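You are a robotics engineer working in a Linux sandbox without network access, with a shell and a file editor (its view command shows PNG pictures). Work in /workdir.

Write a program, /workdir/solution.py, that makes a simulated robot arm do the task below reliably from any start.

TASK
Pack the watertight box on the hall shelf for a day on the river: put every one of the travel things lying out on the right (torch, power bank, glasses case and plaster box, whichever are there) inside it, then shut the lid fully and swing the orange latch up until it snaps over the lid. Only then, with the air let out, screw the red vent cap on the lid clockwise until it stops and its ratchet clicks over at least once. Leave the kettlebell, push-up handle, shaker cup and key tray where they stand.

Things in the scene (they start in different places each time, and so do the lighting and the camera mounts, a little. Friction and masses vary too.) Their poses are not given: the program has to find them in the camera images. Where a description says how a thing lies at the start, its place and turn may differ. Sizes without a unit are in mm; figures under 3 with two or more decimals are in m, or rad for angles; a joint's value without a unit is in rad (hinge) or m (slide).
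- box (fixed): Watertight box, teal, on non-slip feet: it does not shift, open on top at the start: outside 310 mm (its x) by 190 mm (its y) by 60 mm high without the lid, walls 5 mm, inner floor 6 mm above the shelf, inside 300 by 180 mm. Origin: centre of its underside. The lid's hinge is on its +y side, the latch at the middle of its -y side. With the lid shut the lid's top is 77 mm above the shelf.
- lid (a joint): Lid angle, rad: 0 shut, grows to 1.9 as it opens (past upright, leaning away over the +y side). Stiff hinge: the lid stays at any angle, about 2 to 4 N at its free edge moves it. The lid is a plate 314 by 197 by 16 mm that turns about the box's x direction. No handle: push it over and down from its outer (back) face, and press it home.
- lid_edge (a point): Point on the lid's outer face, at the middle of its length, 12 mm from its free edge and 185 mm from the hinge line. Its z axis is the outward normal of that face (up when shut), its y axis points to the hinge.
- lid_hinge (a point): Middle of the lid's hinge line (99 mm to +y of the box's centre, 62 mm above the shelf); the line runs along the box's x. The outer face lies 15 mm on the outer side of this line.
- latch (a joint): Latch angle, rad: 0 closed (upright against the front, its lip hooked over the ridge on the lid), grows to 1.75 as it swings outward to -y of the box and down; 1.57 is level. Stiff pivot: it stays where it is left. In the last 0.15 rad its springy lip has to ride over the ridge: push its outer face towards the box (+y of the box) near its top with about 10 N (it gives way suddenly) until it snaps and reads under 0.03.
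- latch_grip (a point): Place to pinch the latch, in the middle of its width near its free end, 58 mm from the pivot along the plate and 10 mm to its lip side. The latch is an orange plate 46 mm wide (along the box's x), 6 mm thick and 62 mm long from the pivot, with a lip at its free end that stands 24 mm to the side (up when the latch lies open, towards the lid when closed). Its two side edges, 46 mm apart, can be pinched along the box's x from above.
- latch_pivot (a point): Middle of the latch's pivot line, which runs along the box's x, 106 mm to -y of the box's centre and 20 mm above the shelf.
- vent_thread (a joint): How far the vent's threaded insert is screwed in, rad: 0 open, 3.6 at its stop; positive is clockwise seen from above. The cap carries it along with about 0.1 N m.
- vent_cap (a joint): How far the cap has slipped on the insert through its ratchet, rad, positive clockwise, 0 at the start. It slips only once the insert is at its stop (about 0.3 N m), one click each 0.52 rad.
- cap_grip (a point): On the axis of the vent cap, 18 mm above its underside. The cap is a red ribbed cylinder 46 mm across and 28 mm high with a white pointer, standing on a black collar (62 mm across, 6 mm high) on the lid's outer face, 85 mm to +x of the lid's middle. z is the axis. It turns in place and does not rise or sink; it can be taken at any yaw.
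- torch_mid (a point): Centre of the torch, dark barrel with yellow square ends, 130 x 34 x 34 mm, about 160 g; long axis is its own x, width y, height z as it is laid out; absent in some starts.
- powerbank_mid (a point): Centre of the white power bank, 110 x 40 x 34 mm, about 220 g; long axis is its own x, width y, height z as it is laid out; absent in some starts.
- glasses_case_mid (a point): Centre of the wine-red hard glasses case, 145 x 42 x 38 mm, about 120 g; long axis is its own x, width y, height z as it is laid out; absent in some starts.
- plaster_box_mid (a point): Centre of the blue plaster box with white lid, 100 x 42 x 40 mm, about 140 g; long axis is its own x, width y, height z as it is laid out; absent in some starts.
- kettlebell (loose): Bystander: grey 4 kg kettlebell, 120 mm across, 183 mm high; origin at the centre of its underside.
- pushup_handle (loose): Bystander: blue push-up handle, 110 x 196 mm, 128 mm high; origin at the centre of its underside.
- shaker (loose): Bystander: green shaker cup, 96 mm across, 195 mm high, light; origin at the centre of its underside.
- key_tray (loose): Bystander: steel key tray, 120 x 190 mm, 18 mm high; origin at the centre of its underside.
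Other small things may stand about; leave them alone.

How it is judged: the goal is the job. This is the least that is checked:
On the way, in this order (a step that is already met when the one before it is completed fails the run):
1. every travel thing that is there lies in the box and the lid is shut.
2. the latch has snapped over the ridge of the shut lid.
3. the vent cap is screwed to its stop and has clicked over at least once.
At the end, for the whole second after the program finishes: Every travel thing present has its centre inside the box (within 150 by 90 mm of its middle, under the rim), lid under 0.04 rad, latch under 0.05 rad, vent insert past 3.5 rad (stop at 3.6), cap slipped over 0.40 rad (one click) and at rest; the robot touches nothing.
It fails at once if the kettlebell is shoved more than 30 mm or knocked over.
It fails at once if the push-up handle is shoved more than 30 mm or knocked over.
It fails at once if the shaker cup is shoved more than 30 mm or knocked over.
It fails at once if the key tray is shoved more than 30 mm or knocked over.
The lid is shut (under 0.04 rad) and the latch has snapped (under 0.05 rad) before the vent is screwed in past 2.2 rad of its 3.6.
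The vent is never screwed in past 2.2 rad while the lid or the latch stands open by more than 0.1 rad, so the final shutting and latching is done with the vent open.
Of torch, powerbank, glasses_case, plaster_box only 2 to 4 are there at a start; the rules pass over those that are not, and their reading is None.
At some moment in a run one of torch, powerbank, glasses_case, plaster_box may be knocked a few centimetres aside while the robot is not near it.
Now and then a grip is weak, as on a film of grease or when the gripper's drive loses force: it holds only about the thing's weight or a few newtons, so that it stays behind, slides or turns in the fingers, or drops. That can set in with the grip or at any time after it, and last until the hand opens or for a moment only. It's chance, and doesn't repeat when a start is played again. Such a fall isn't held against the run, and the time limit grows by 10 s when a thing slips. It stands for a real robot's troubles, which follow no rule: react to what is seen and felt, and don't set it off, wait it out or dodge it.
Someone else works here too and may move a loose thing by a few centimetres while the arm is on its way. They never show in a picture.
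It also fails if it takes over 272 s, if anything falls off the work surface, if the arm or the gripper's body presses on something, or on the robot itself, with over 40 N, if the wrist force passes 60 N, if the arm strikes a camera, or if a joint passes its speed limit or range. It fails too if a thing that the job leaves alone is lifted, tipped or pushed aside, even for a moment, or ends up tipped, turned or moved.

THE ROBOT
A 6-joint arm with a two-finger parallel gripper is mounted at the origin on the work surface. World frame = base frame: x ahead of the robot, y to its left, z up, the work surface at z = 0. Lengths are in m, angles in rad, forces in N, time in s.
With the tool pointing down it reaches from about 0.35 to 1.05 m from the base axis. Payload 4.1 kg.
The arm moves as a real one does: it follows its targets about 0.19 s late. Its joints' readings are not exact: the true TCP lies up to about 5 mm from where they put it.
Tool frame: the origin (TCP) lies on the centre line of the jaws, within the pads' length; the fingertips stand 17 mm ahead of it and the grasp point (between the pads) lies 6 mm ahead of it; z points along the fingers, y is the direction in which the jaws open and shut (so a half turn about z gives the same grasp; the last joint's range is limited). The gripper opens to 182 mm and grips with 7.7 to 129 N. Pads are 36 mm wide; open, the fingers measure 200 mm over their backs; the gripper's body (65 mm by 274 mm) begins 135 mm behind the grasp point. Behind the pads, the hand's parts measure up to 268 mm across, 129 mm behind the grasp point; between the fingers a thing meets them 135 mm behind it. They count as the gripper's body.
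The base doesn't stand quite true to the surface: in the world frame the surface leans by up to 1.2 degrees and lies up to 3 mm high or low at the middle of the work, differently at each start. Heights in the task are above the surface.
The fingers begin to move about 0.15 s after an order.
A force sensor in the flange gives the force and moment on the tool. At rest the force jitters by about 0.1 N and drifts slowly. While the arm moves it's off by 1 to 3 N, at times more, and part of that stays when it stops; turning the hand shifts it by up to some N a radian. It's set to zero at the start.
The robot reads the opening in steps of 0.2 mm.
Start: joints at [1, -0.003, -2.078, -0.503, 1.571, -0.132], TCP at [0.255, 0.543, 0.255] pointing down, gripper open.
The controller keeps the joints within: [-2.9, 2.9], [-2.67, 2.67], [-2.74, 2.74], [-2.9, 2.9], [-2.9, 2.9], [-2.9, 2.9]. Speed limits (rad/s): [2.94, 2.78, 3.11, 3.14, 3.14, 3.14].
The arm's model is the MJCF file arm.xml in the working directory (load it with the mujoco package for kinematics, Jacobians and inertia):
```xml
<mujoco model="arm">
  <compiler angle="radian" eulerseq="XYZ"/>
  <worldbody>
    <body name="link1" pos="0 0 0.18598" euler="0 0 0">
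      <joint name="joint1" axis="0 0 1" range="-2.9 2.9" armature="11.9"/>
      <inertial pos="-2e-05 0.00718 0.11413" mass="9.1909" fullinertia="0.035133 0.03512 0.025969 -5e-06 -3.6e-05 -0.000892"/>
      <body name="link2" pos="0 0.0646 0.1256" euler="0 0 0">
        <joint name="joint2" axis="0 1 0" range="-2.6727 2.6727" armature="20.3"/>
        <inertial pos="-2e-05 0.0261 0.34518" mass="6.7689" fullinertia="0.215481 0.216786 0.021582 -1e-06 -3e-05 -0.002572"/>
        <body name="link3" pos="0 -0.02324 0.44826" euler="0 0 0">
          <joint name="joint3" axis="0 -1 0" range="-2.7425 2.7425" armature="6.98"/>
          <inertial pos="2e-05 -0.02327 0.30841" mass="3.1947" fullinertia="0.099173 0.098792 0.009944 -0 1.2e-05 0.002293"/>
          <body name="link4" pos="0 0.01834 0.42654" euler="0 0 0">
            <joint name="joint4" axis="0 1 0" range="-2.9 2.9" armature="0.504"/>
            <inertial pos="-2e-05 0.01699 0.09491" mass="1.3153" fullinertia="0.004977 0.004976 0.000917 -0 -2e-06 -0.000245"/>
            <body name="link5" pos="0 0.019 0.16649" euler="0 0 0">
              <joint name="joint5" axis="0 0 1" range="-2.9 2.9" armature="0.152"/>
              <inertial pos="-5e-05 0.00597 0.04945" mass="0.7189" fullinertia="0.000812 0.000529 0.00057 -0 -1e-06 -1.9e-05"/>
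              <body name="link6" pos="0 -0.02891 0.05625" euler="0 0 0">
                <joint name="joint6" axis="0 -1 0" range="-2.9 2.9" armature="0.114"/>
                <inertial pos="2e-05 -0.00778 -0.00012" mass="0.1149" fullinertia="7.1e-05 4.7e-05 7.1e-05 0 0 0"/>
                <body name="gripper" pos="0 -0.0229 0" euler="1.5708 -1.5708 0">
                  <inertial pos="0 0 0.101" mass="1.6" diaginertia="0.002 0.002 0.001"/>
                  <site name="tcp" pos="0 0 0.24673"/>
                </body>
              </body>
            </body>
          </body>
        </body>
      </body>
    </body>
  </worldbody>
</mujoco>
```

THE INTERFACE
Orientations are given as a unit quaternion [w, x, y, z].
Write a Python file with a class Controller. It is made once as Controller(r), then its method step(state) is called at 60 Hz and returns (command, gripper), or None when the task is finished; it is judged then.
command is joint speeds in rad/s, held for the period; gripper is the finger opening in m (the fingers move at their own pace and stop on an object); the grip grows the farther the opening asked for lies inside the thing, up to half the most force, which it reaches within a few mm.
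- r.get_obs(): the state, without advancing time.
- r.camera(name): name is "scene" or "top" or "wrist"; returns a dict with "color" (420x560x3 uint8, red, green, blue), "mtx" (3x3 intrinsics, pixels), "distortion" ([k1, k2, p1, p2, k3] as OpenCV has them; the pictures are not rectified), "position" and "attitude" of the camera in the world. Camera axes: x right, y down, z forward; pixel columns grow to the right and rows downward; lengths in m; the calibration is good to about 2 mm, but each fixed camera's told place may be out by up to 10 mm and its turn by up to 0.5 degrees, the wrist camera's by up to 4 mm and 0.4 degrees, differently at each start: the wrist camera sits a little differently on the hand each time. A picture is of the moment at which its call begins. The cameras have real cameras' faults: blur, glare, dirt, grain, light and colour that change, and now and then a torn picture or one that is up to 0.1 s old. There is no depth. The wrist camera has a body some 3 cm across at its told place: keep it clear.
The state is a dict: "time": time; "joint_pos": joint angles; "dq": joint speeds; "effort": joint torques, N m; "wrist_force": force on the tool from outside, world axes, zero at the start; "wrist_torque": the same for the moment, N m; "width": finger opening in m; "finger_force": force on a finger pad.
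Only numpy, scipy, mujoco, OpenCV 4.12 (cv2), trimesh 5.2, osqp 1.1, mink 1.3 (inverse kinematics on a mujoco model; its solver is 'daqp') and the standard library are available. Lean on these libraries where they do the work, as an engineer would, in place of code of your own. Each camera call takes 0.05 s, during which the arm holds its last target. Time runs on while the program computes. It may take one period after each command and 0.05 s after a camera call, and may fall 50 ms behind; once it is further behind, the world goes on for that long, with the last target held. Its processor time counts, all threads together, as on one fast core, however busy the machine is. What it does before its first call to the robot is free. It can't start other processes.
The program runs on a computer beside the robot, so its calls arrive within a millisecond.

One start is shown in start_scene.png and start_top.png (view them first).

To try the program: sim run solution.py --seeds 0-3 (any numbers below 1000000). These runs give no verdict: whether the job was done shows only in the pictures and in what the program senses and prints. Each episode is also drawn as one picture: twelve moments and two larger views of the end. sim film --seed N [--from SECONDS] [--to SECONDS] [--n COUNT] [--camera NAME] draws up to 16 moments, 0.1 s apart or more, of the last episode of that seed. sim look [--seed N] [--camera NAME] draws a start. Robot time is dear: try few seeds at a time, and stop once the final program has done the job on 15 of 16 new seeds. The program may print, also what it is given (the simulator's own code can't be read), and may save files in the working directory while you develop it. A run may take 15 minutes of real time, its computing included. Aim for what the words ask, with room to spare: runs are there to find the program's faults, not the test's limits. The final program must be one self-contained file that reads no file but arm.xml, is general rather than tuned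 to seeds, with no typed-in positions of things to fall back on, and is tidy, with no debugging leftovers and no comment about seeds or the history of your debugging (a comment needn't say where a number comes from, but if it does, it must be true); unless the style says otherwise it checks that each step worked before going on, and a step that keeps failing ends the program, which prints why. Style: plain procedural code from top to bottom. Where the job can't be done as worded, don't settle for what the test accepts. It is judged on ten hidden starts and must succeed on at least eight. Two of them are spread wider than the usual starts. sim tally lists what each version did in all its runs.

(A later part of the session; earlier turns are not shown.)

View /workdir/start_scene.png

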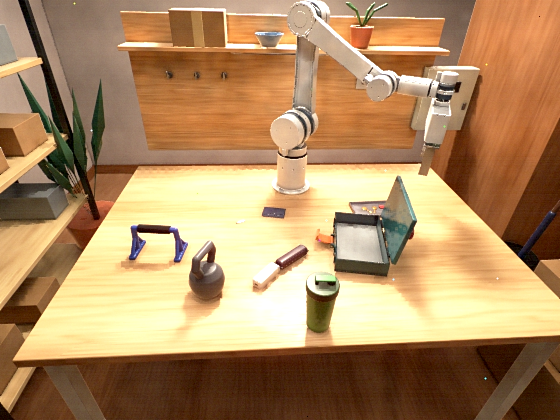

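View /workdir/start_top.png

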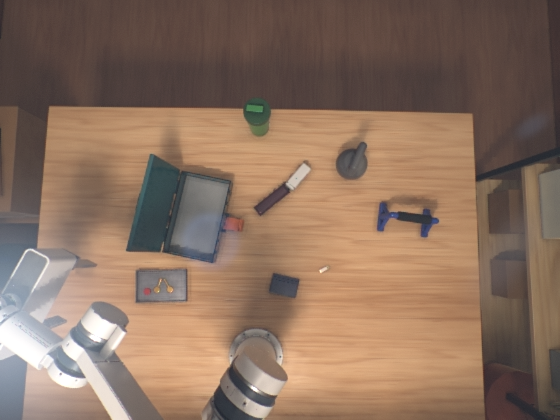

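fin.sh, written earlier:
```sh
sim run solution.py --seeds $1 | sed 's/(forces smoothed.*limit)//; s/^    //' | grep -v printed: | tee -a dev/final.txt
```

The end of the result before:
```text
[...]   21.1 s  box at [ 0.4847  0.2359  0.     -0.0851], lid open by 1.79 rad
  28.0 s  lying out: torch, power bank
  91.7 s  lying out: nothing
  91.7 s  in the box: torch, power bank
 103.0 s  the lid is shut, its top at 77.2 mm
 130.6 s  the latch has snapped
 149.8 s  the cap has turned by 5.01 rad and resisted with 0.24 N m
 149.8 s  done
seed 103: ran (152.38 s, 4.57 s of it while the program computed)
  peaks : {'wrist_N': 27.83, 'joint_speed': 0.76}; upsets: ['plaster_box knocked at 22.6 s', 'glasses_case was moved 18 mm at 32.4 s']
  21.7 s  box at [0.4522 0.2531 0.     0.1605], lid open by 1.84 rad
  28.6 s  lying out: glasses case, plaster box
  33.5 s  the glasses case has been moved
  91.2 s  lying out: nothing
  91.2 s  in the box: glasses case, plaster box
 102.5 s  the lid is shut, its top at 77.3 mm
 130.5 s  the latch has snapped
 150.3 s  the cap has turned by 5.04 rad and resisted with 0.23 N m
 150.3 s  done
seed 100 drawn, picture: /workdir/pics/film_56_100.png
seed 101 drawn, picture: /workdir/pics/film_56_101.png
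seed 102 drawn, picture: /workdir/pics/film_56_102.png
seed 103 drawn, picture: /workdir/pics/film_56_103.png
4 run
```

```bash
cd /workdir && cat > dev/mont.py <<'E'
import sys,glob,cv2,numpy as np,os
rows=[]
for s in sys.argv[1:]:
    im=cv2.imread(max(glob.glob(f'pics/film_*_{s}.png'),key=os.path.getmtime))
    a=cv2.resize(im[:225,:300],(600,450)); b=cv2.resize(im[450:675,900:],(600,450))
    r=np.hstack([a,b,im[675:1125]]); cv2.putText(r,s,(250,30),0,1,(0,255,255),2); rows.append(r)
cv2.imwrite('m.png',np.vstack(rows))
E
python dev/mont.py 100 101 102 103
```

View /workdir/m.png

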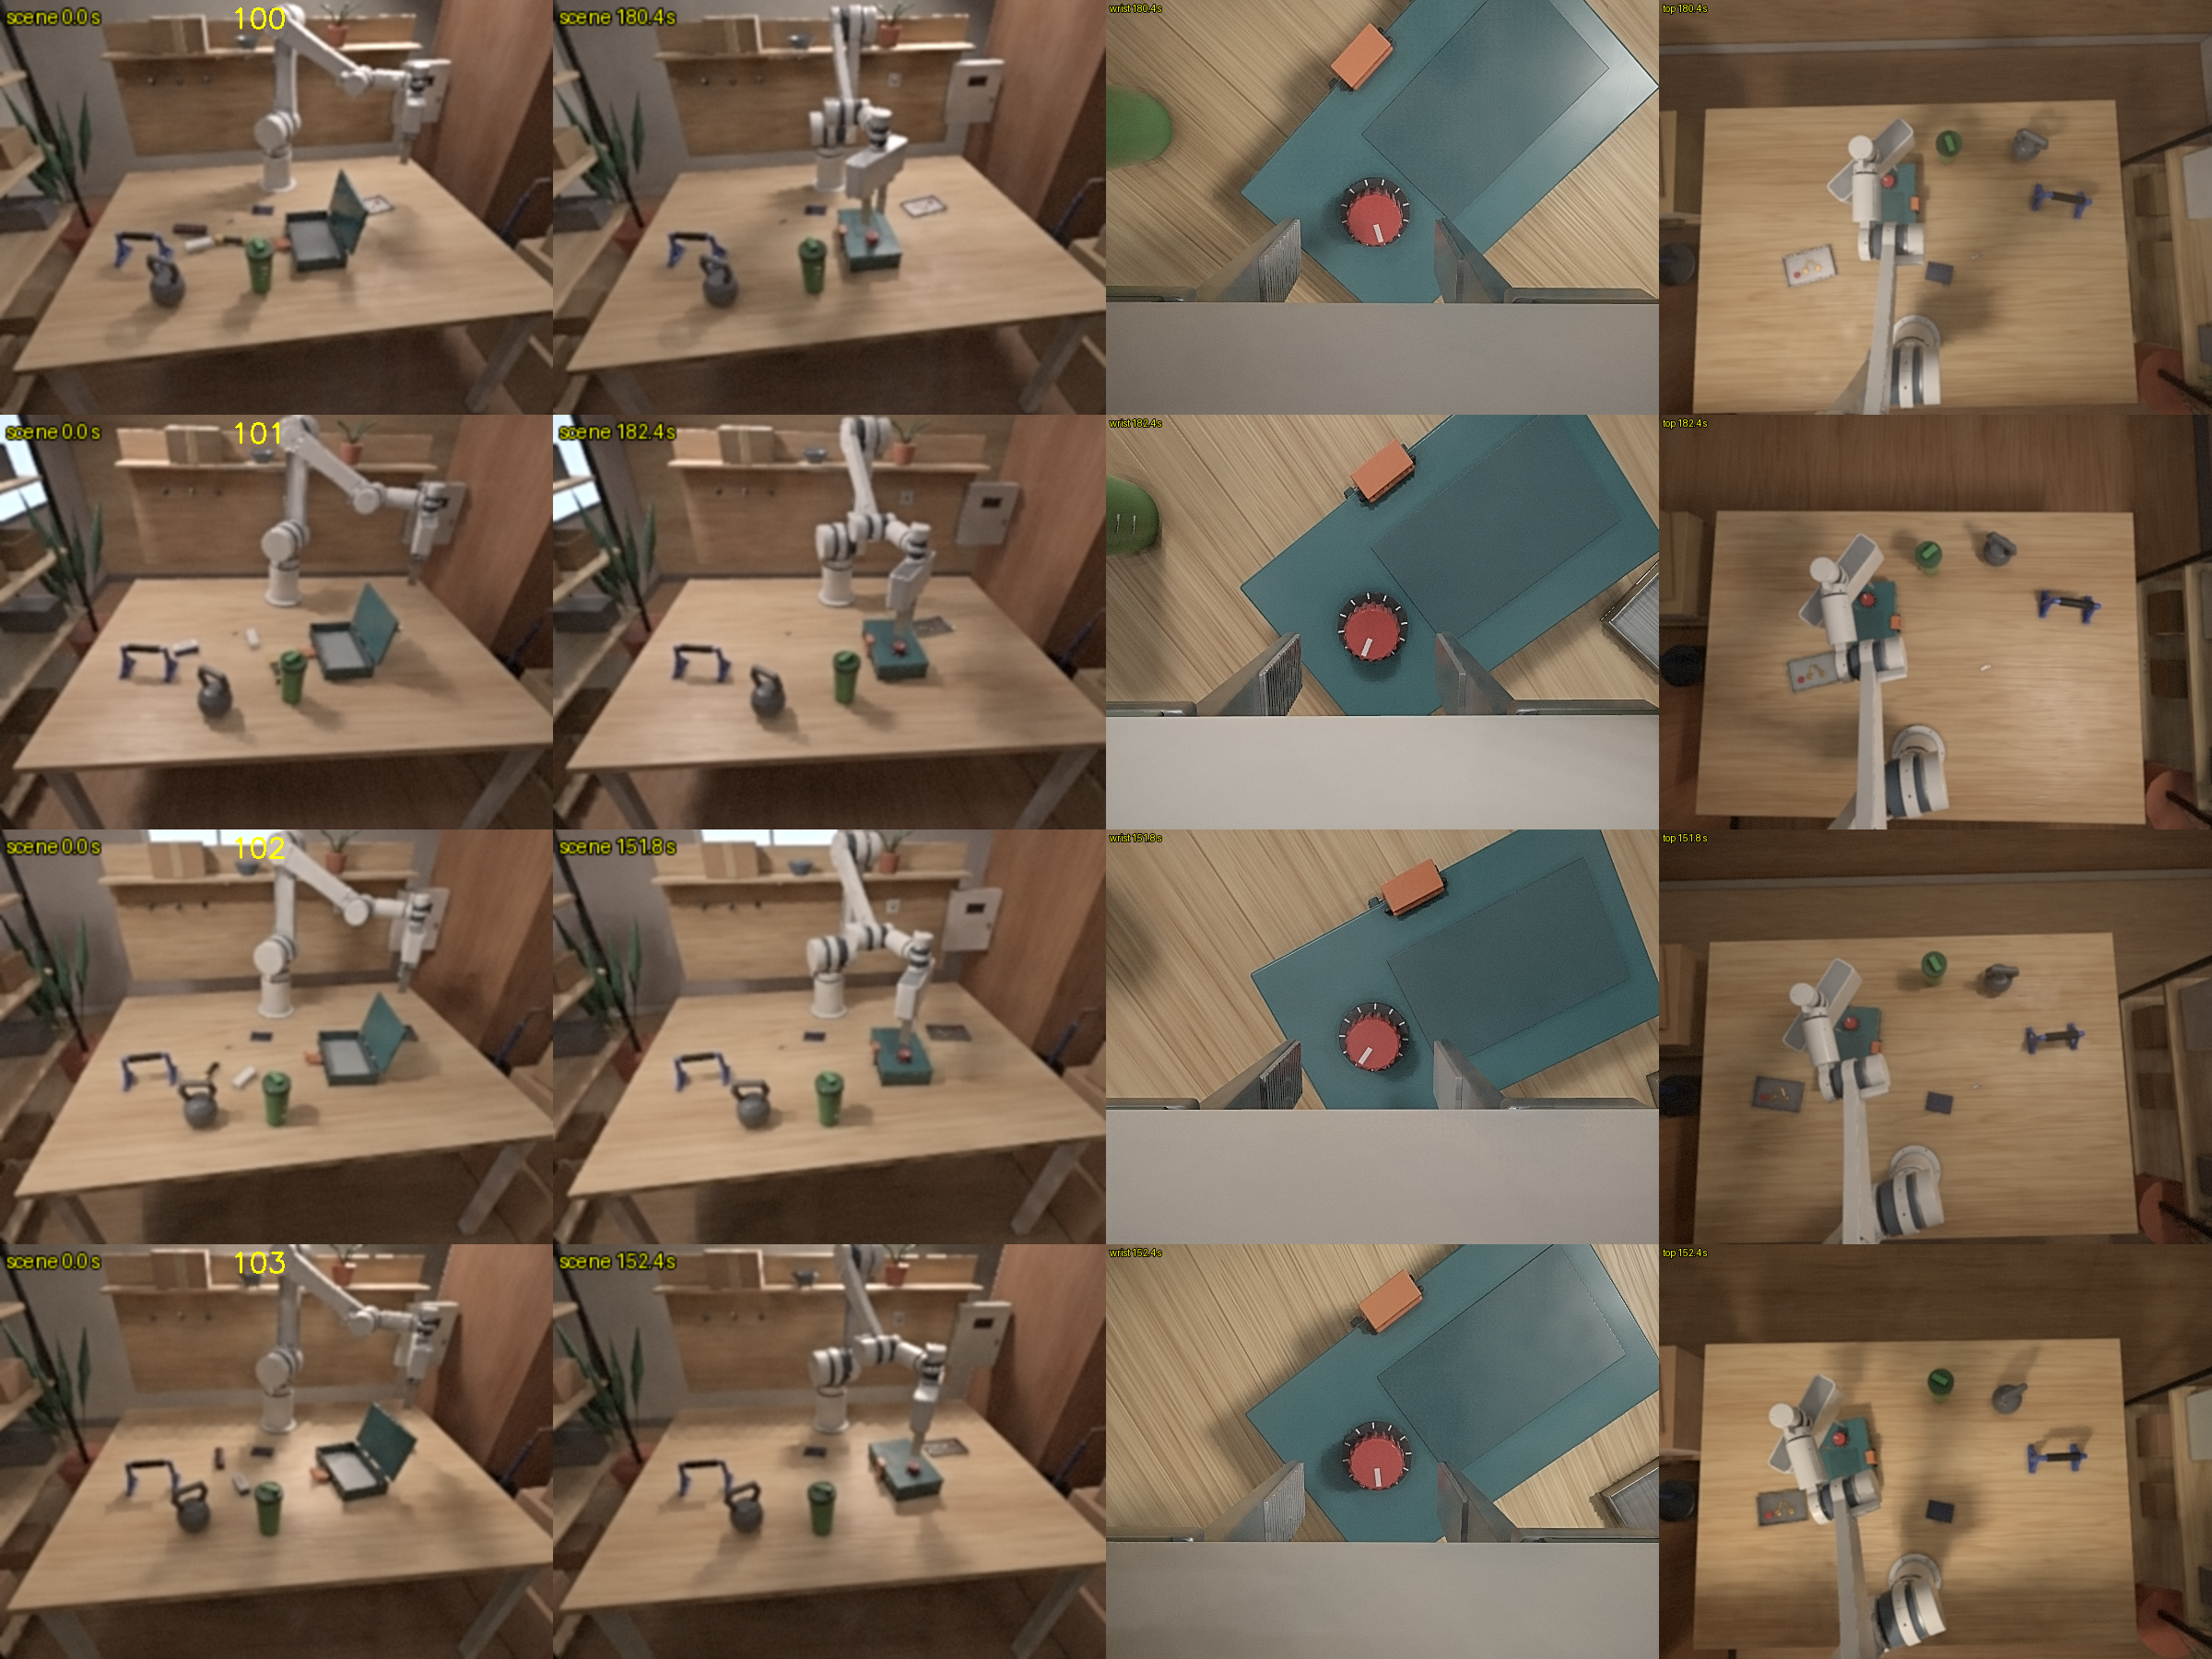

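```bash
cd /workdir && sh dev/fin.sh 104-107; python dev/mont.py 104 105 106 107
```

View /workdir/m.png

```text
seed 104: ran (151.76 s, 5.03 s of it while the program computed)
  peaks : {'wrist_N': 28.61, 'joint_speed': 0.76}; upsets: ['torch knocked at 28.1 s']
  21.3 s  box at [0.4636 0.0646 0.     0.1116], lid open by 1.81 rad
  28.0 s  lying out: torch, glasses case
  92.1 s  lying out: nothing
  92.1 s  in the box: torch, glasses case
 103.1 s  the lid is shut, its top at 77.0 mm
 130.9 s  the latch has snapped
 149.7 s  the cap has turned by 4.92 rad and resisted with 0.27 N m
 149.7 s  done
seed 105: ran (150.17 s, 6.54 s of it while the program computed)
  peaks : {'wrist_N': 24.4, 'joint_speed': 0.76}; upsets: ['torch knocked at 28.2 s', 'torch was moved 29 mm at 33.6 s']
  20.5 s  box at [0.4144 0.2281 0.     0.0282], lid open by 1.82 rad
  27.4 s  lying out: torch, power bank
  90.9 s  lying out: nothing
  90.9 s  in the box: torch, power bank
 102.2 s  the lid is shut, its top at 77.1 mm
 128.9 s  the latch has snapped
 148.1 s  the cap has turned by 5.10 rad and resisted with 0.21 N m
 148.1 s  done
seed 106: ran (151.4 s, 4.22 s of it while the program computed)
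  peaks : {'wrist_N': 23.92, 'joint_speed': 0.76}; upsets: ['torch knocked at 55.4 s']
  21.4 s  box at [ 0.5357  0.1407  0.     -0.0111], lid open by 1.88 rad
  28.1 s  lying out: torch, plaster box
  90.6 s  lying out: nothing
  90.6 s  in the box: torch, plaster box
 101.6 s  the lid is shut, its top at 77.3 mm
 129.5 s  the latch has snapped
 149.3 s  the cap has turned by 5.01 rad and resisted with 0.28 N m
 149.3 s  done
seed 107: ran (179.02 s, 5.67 s of it while the program computed)
  peaks : {'wrist_N': 34.38, 'joint_speed': 0.76}; upsets: ['powerbank knocked at 56.0 s']
  21.7 s  box at [0.4555 0.1814 0.     0.    ], lid open by 1.75 rad
  28.4 s  lying out: torch, glasses case, power bank
 118.8 s  lying out: nothing
 118.8 s  in the box: torch, glasses case, power bank
 129.7 s  the lid is shut, its top at 77.2 mm
 157.9 s  the latch has snapped
 176.9 s  the cap has turned by 4.98 rad and resisted with 0.22 N m
 176.9 s  done
seed 104 drawn, picture: /workdir/pics/film_60_104.png
seed 105 drawn, picture: /workdir/pics/film_60_105.png
seed 106 drawn, picture: /workdir/pics/film_60_106.png
seed 107 drawn, picture: /workdir/pics/film_60_107.png
4 run
```

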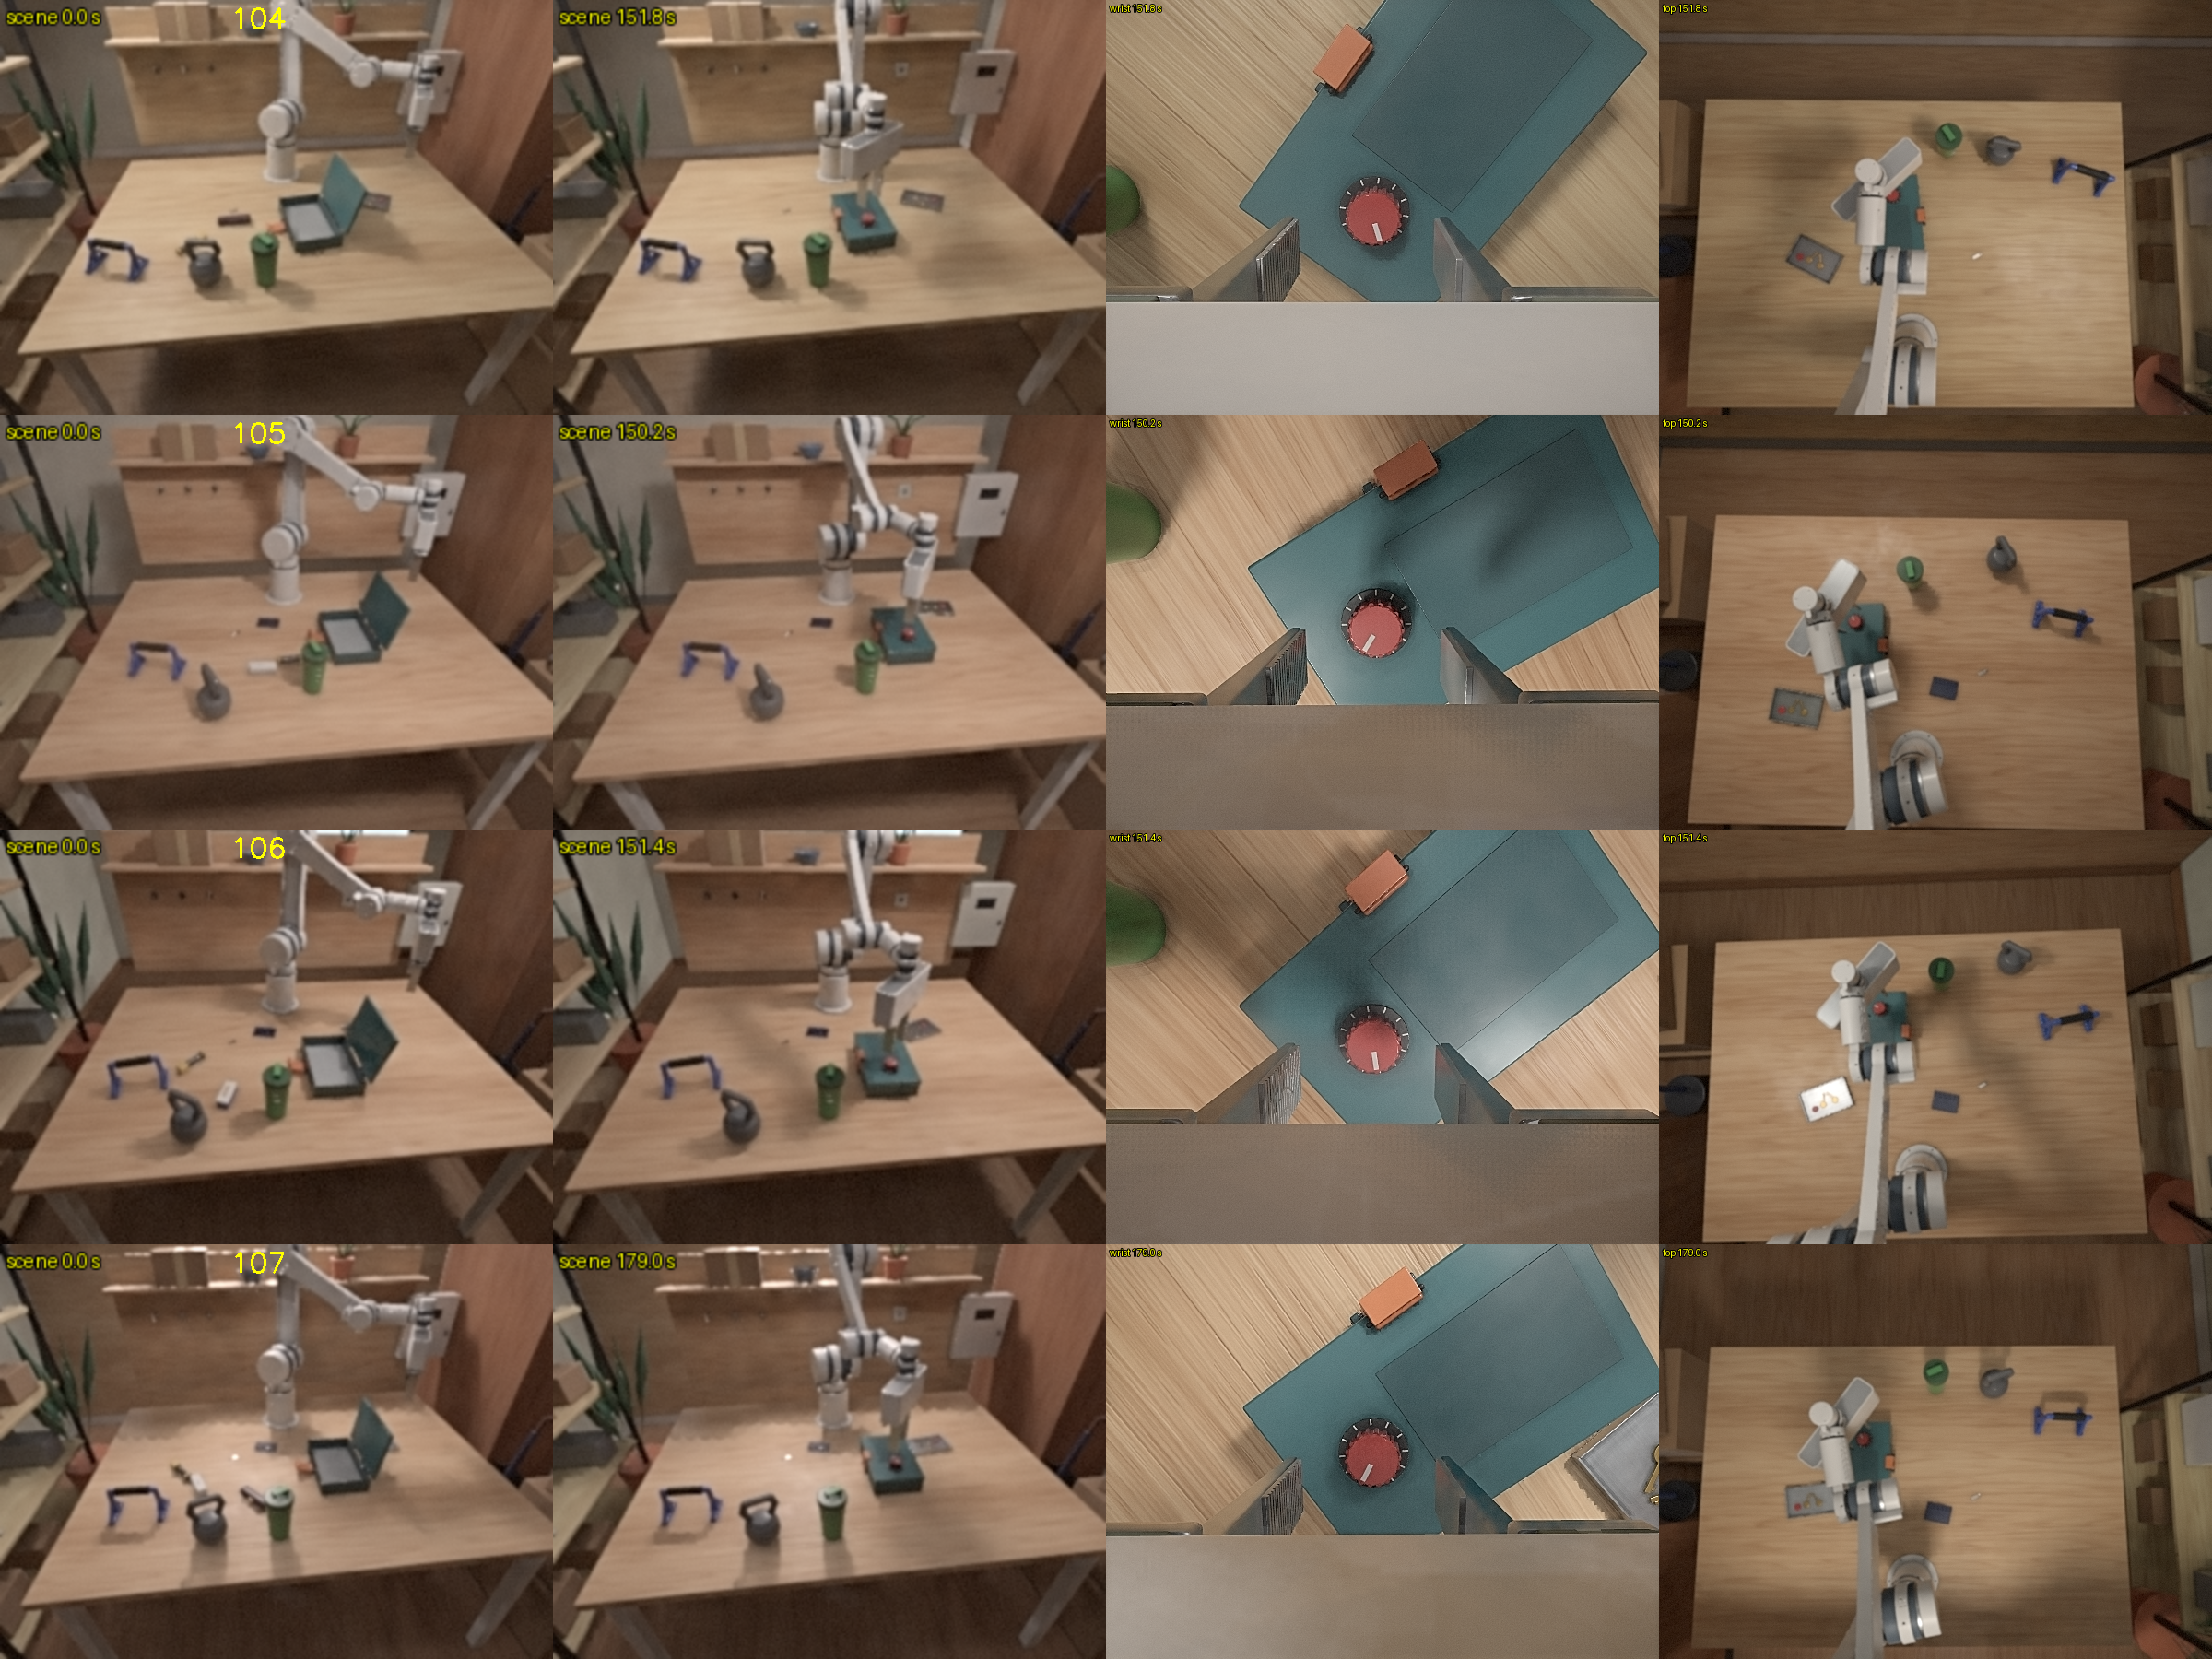

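```bash
cd /workdir && sh dev/fin.sh 108-111; python dev/mont.py 108 109 110 111
```

View /workdir/m.png

```text
seed 108: ran (149.65 s, 6.72 s of it while the program computed)
  peaks : {'wrist_N': 25.23, 'joint_speed': 0.76}; upsets: ['powerbank was moved 27 mm at 15.1 s', 'powerbank knocked at 52.2 s']
  21.4 s  box at [ 0.5136  0.1205  0.     -0.0644], lid open by 1.72 rad
  28.2 s  lying out: plaster box, power bank
  89.5 s  lying out: nothing
  89.5 s  in the box: plaster box, power bank
 100.8 s  the lid is shut, its top at 77.3 mm
 127.7 s  the latch has snapped
 147.6 s  the cap has turned by 5.07 rad and resisted with 0.27 N m
 147.6 s  done
seed 109: ran (182.05 s, 5.32 s of it while the program computed)
  peaks : {'wrist_N': 26.58, 'joint_speed': 0.76}
  21.9 s  box at [ 0.5203  0.1738  0.     -0.0913], lid open by 1.82 rad
  28.7 s  lying out: glasses case, plaster box, power bank
 119.7 s  lying out: nothing
 119.7 s  in the box: glasses case, plaster box, power bank
 130.9 s  the lid is shut, its top at 77.2 mm
 159.2 s  the latch has snapped
 180.0 s  the cap has turned by 4.92 rad and resisted with 0.24 N m
 180.0 s  done
seed 110: ran (151.49 s, 4.61 s of it while the program computed)
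  peaks : {'wrist_N': 23.93, 'joint_speed': 0.76}; upsets: ['powerbank knocked at 47.3 s']
  21.4 s  box at [0.5182 0.2232 0.     0.1511], lid open by 1.70 rad
  28.1 s  lying out: torch, power bank
  90.7 s  lying out: nothing
  90.7 s  in the box: torch, power bank
 101.8 s  the lid is shut, its top at 77.4 mm
 129.6 s  the latch has snapped
 149.4 s  the cap has turned by 5.07 rad and resisted with 0.24 N m
 149.4 s  done
seed 111: ran (153.25 s, 5.17 s of it while the program computed)
  peaks : {'wrist_N': 24.65, 'joint_speed': 0.76}; upsets: ['torch knocked at 12.4 s']
  21.7 s  box at [ 0.5807  0.0733  0.     -0.0408], lid open by 1.82 rad
  28.5 s  lying out: torch, power bank
  91.6 s  lying out: nothing
  91.6 s  in the box: torch, power bank
 102.8 s  the lid is shut, its top at 77.4 mm
 131.5 s  the latch has snapped
 151.2 s  the cap has turned by 4.92 rad and resisted with 0.27 N m
 151.2 s  done
seed 108 drawn, picture: /workdir/pics/film_64_108.png
seed 109 drawn, picture: /workdir/pics/film_64_109.png
seed 110 drawn, picture: /workdir/pics/film_64_110.png
seed 111 drawn, picture: /workdir/pics/film_64_111.png
4 run
```

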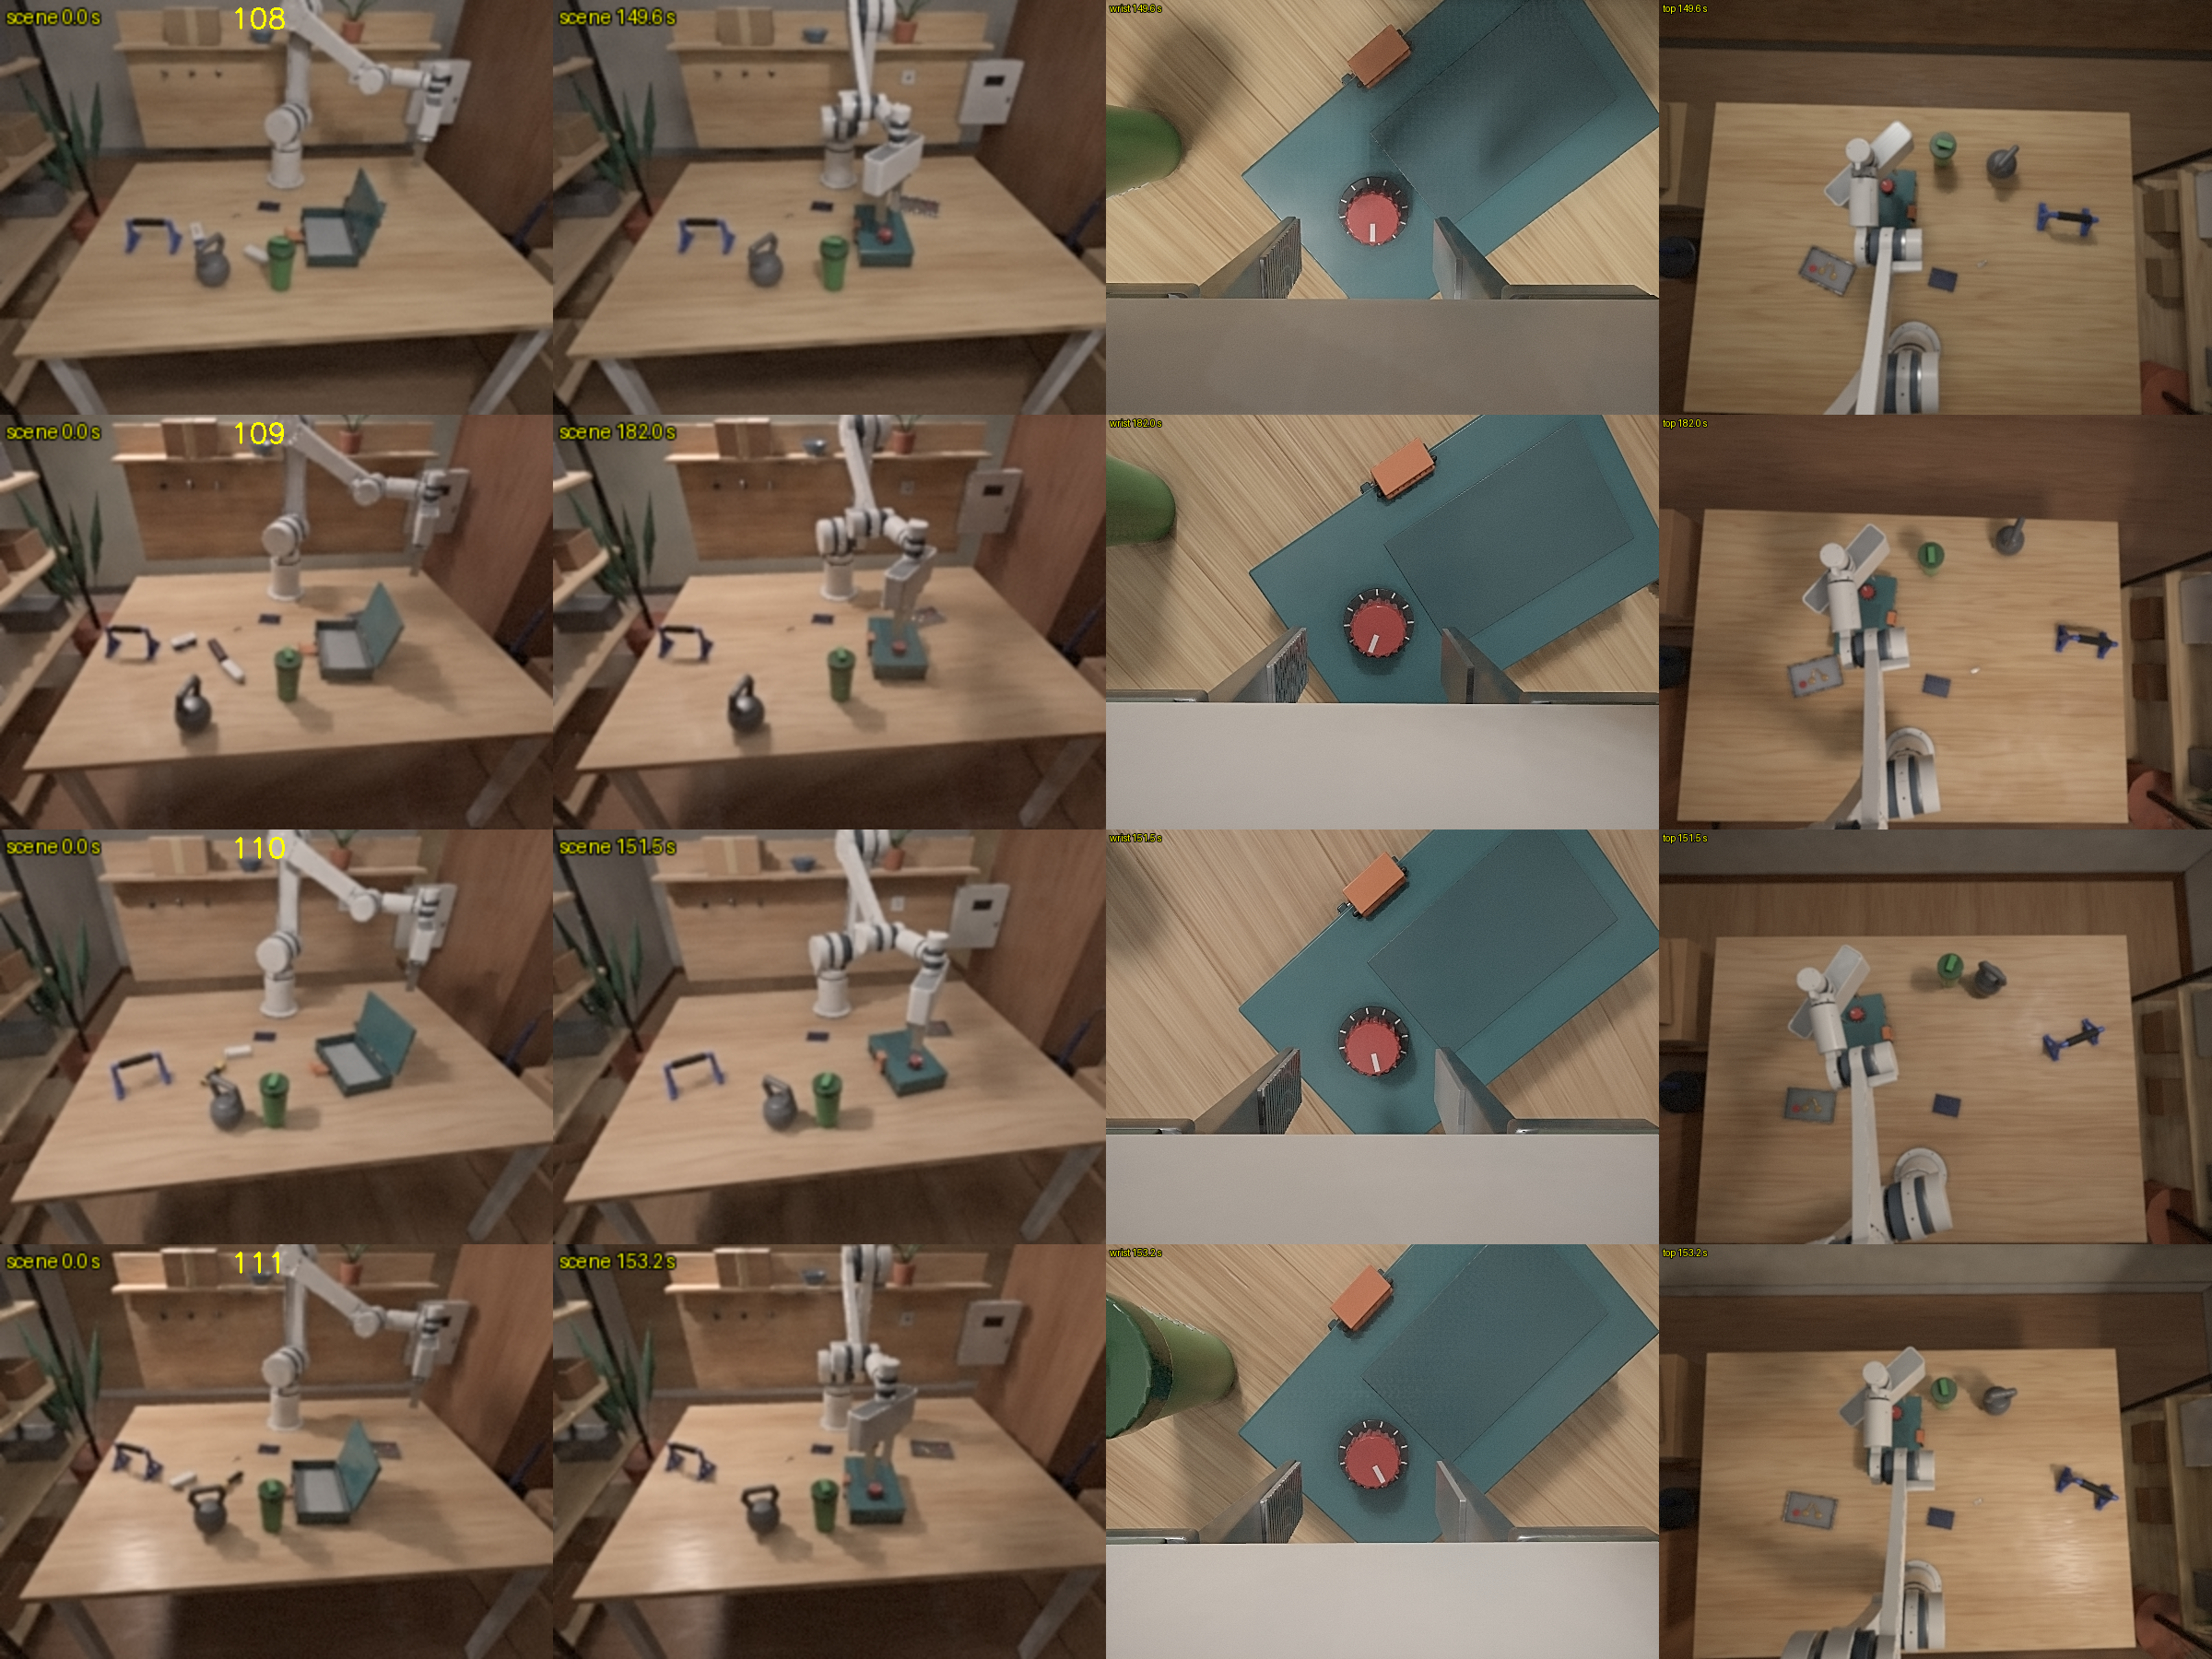

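```bash
cd /workdir && sh dev/fin.sh 112-115; python dev/mont.py 112 113 114 115
```

View /workdir/m.png

```text
seed 112: ran (184.36 s, 7.99 s of it while the program computed)
  peaks : {'wrist_N': 27.96, 'joint_speed': 0.76}; upsets: ['powerbank knocked at 52.0 s']
  22.5 s  box at [ 0.4943  0.1937  0.     -0.2029], lid open by 1.69 rad
  29.4 s  lying out: glasses case, plaster box, power bank
 121.4 s  lying out: nothing
 121.4 s  in the box: glasses case, plaster box, power bank
 133.4 s  the lid is shut, its top at 77.2 mm
 161.4 s  the latch has snapped
 182.3 s  the cap has turned by 5.04 rad and resisted with 0.25 N m
 182.3 s  done
seed 113: ran (178.86 s, 5.67 s of it while the program computed)
  peaks : {'wrist_N': 30.26, 'joint_speed': 0.76}
  21.1 s  box at [0.5624 0.1423 0.     0.0564], lid open by 1.76 rad
  27.8 s  lying out: torch, glasses case, plaster box
 117.7 s  lying out: nothing
 117.7 s  in the box: torch, glasses case, plaster box
 128.7 s  the lid is shut, its top at 77.4 mm
 157.3 s  the latch has snapped
 176.8 s  the cap has turned by 4.92 rad and resisted with 0.28 N m
 176.8 s  done
seed 114: ran (213.32 s, 7.15 s of it while the program computed)
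  peaks : {'wrist_N': 30.48, 'joint_speed': 0.76}; upsets: ['torch knocked at 8.6 s']
  22.4 s  box at [ 0.5594  0.0564  0.     -0.0612], lid open by 1.76 rad
  29.2 s  lying out: torch, glasses case, plaster box, power bank
 152.2 s  lying out: nothing
 152.2 s  in the box: torch, glasses case, plaster box, power bank
 163.1 s  the lid is shut, its top at 77.3 mm
 190.7 s  the latch has snapped
 211.2 s  the cap has turned by 5.04 rad and resisted with 0.27 N m
 211.2 s  done
seed 115: ran (181.91 s, 6.41 s of it while the program computed)
  peaks : {'wrist_N': 26.96, 'joint_speed': 0.76}; upsets: ['torch knocked at 33.0 s']
  21.6 s  box at [0.4472 0.2397 0.     0.0677], lid open by 1.82 rad
  28.5 s  lying out: torch, glasses case, power bank
 122.0 s  lying out: nothing
 122.0 s  in the box: torch, glasses case, power bank
 133.4 s  the lid is shut, its top at 77.2 mm
 160.7 s  the latch has snapped
 179.8 s  the cap has turned by 4.98 rad and resisted with 0.28 N m
 179.8 s  done
seed 112 drawn, picture: /workdir/pics/film_68_112.png
seed 113 drawn, picture: /workdir/pics/film_68_113.png
seed 114 drawn, picture: /workdir/pics/film_68_114.png
seed 115 drawn, picture: /workdir/pics/film_68_115.png
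4 run
```

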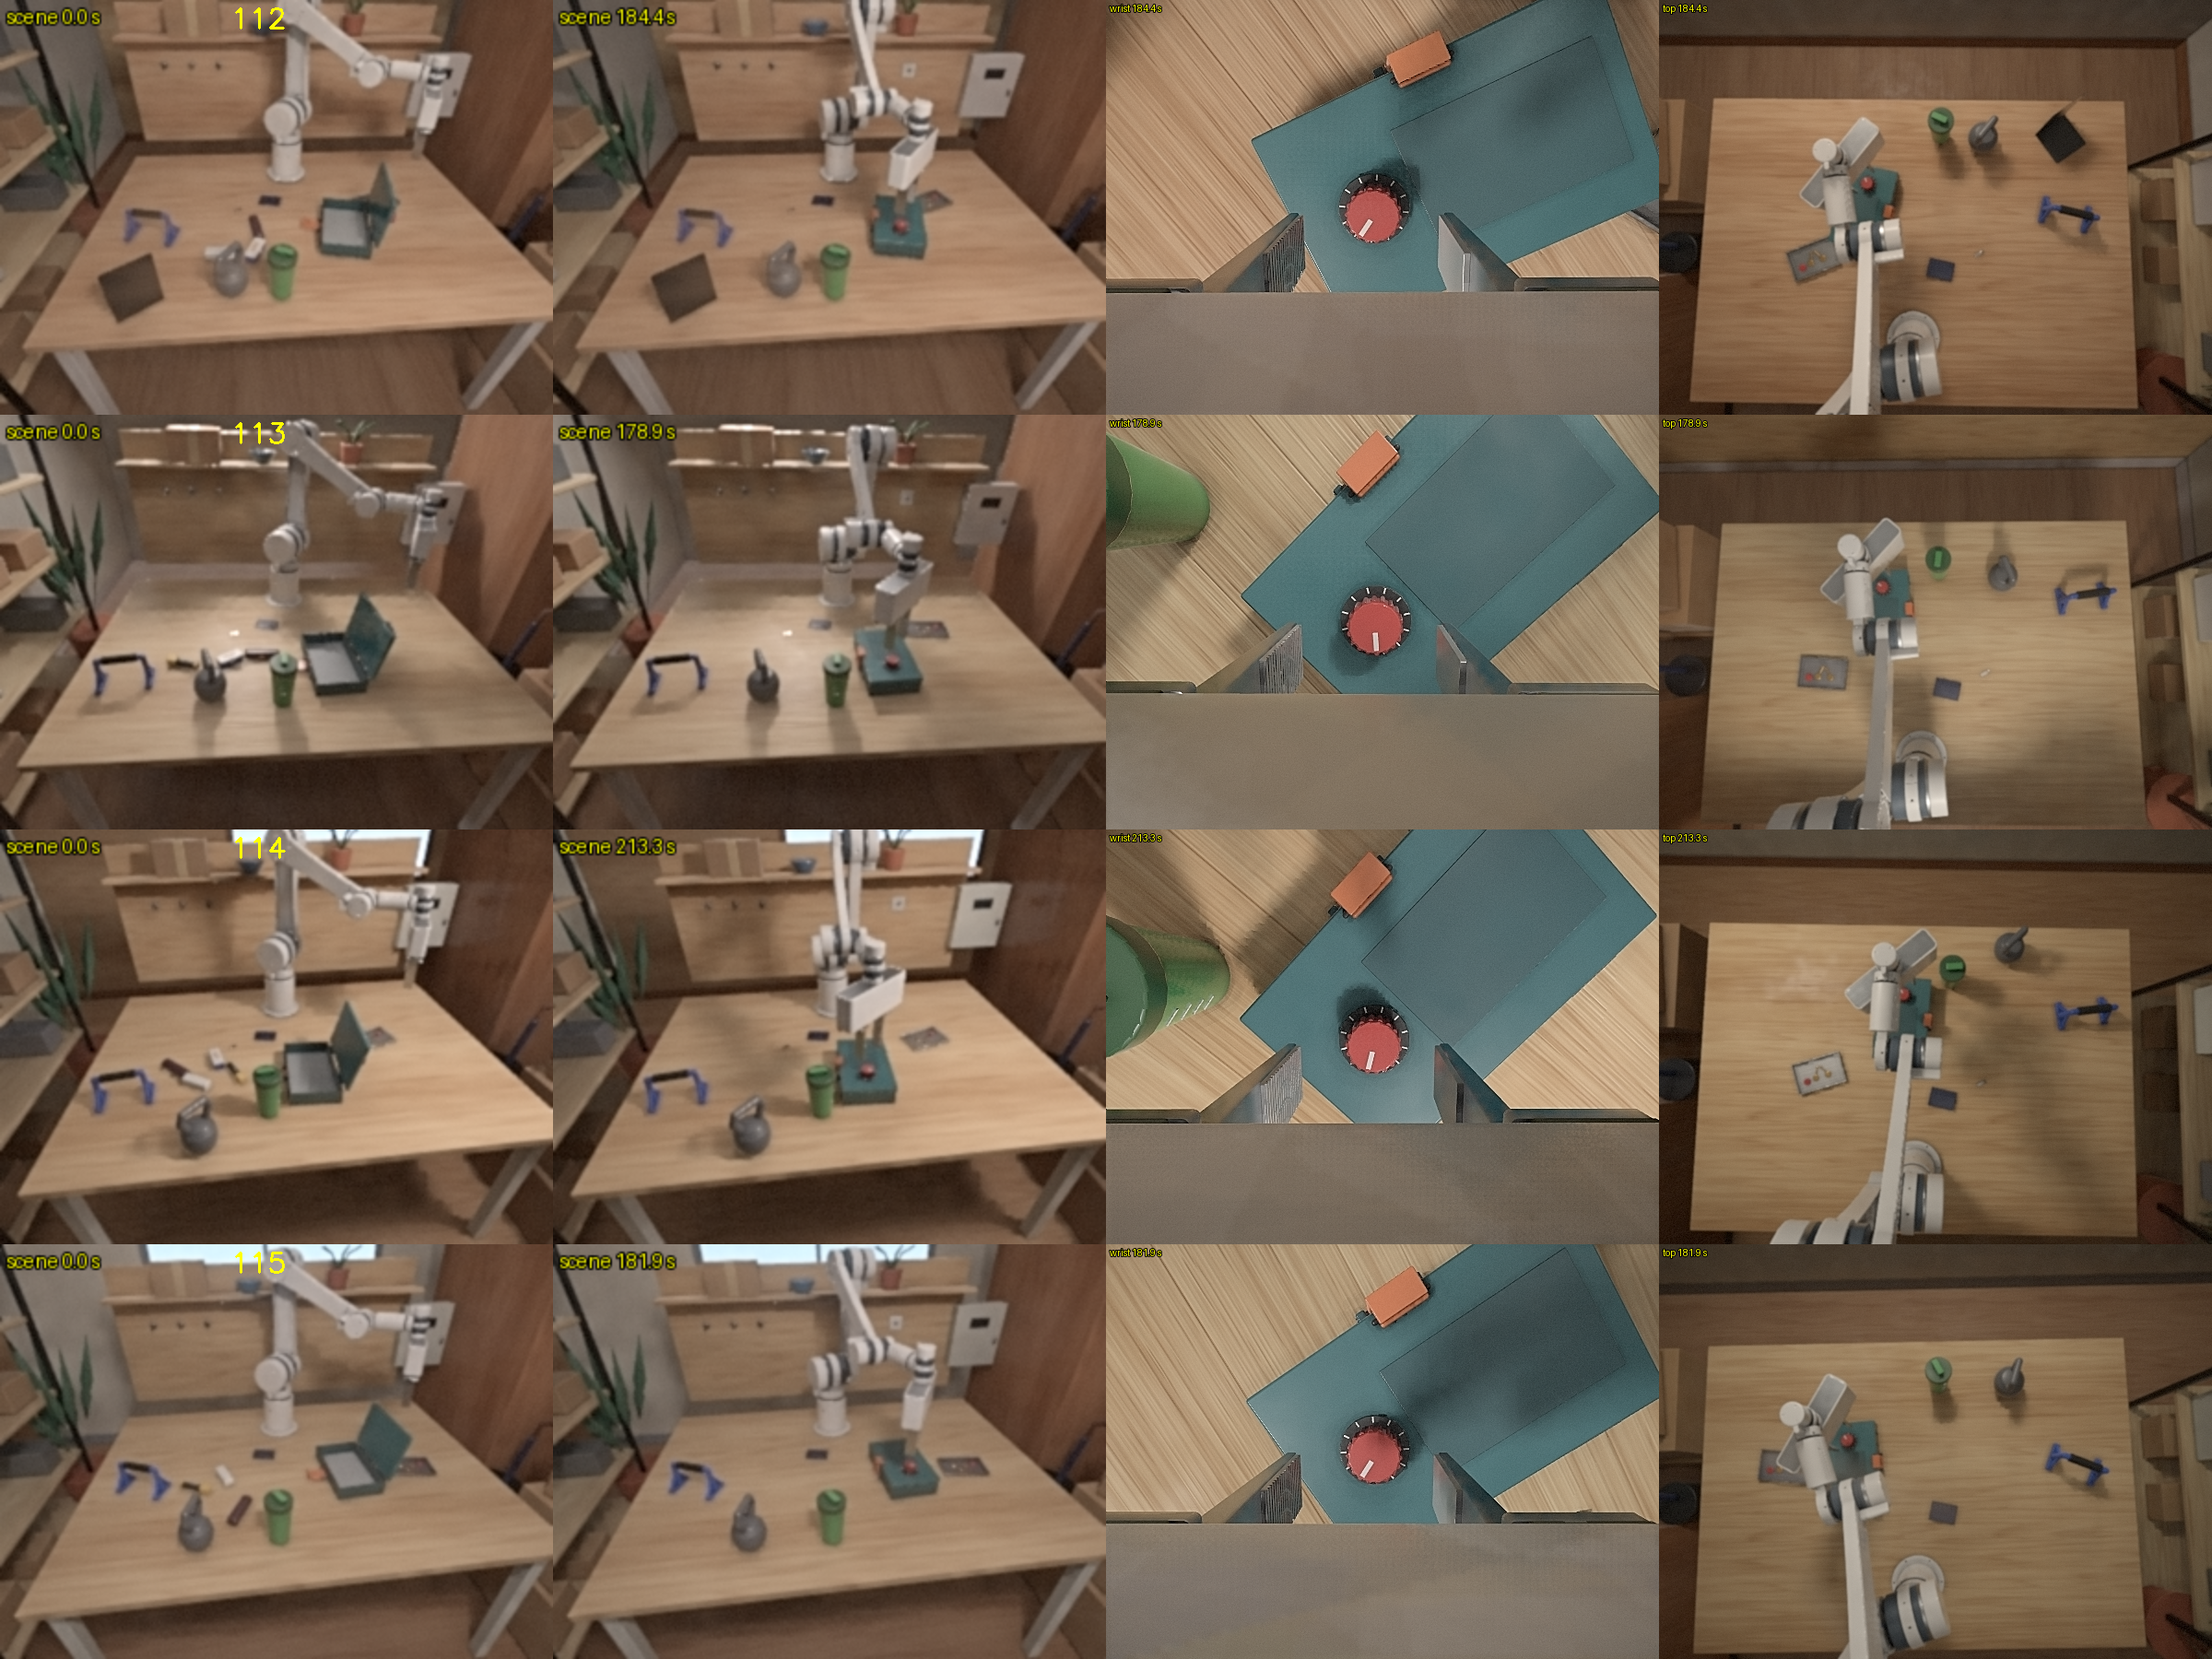

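```bash
cd /workdir && md5sum solution.py; sim tally | tail -30; grep -c knocked dev/final.txt; grep -c "was moved" dev/final.txt; grep -n "open(\|seed\|pickle" solution.py
```

```text
bffaf2c501541f5d68c127b9a12c2aaf  solution.py
versions 1-4: 19 runs
version 5, dev/x.py: 1 runs, on seeds 7; peak wrist force 32 N, highest fall 0 mm, largest shift of a thing to be left alone 0 mm
version 6, dev/x.py: 1 runs, on seeds 1; peak wrist force 34 N, highest fall 35 mm, largest shift of a thing to be left alone 0 mm
version 7, dev/x.py: 1 runs, on seeds 15; peak wrist force 55 N, highest fall 0 mm, largest shift of a thing to be left alone 0 mm
version 8, dev/x.py: 4 runs, on seeds 0-3; peak wrist force 68 N, highest fall 0 mm, largest shift of a thing to be left alone 0 mm
version 9, dev/x.py: 4 runs, on seeds 0-3; peak wrist force 36 N, highest fall 0 mm, largest shift of a thing to be left alone 0 mm
version 10, dev/x.py: 4 runs, on seeds 4-7; peak wrist force 27 N, highest fall 0 mm, largest shift of a thing to be left alone 0 mm
version 11, dev/x.py: 8 runs, on seeds 7-14; peak wrist force 30 N, highest fall 0 mm, largest shift of a thing to be left alone 0 mm
version 12, dev/x.py: 4 runs, on seeds 20-23; peak wrist force 34 N, highest fall 70 mm, largest shift of a thing to be left alone 0 mm
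version 13, dev/x.py: 3 runs, on seeds 24-26; peak wrist force 48 N, highest fall 60 mm, largest shift of a thing to be left alone 0 mm
version 14, dev/x.py: 2 runs, on seeds 24-25; peak wrist force 26 N, highest fall 92 mm, largest shift of a thing to be left alone 0 mm
version 15, dev/x.py: 1 runs, on seeds 25; peak wrist force 28 N, highest fall 0 mm, largest shift of a thing to be left alone 0 mm
version 16, solution.py as it stands: 16 runs, on seeds 100-115; peak wrist force 34 N, highest fall 0 mm, largest shift of a thing to be left alone 0 mm
14
4
```

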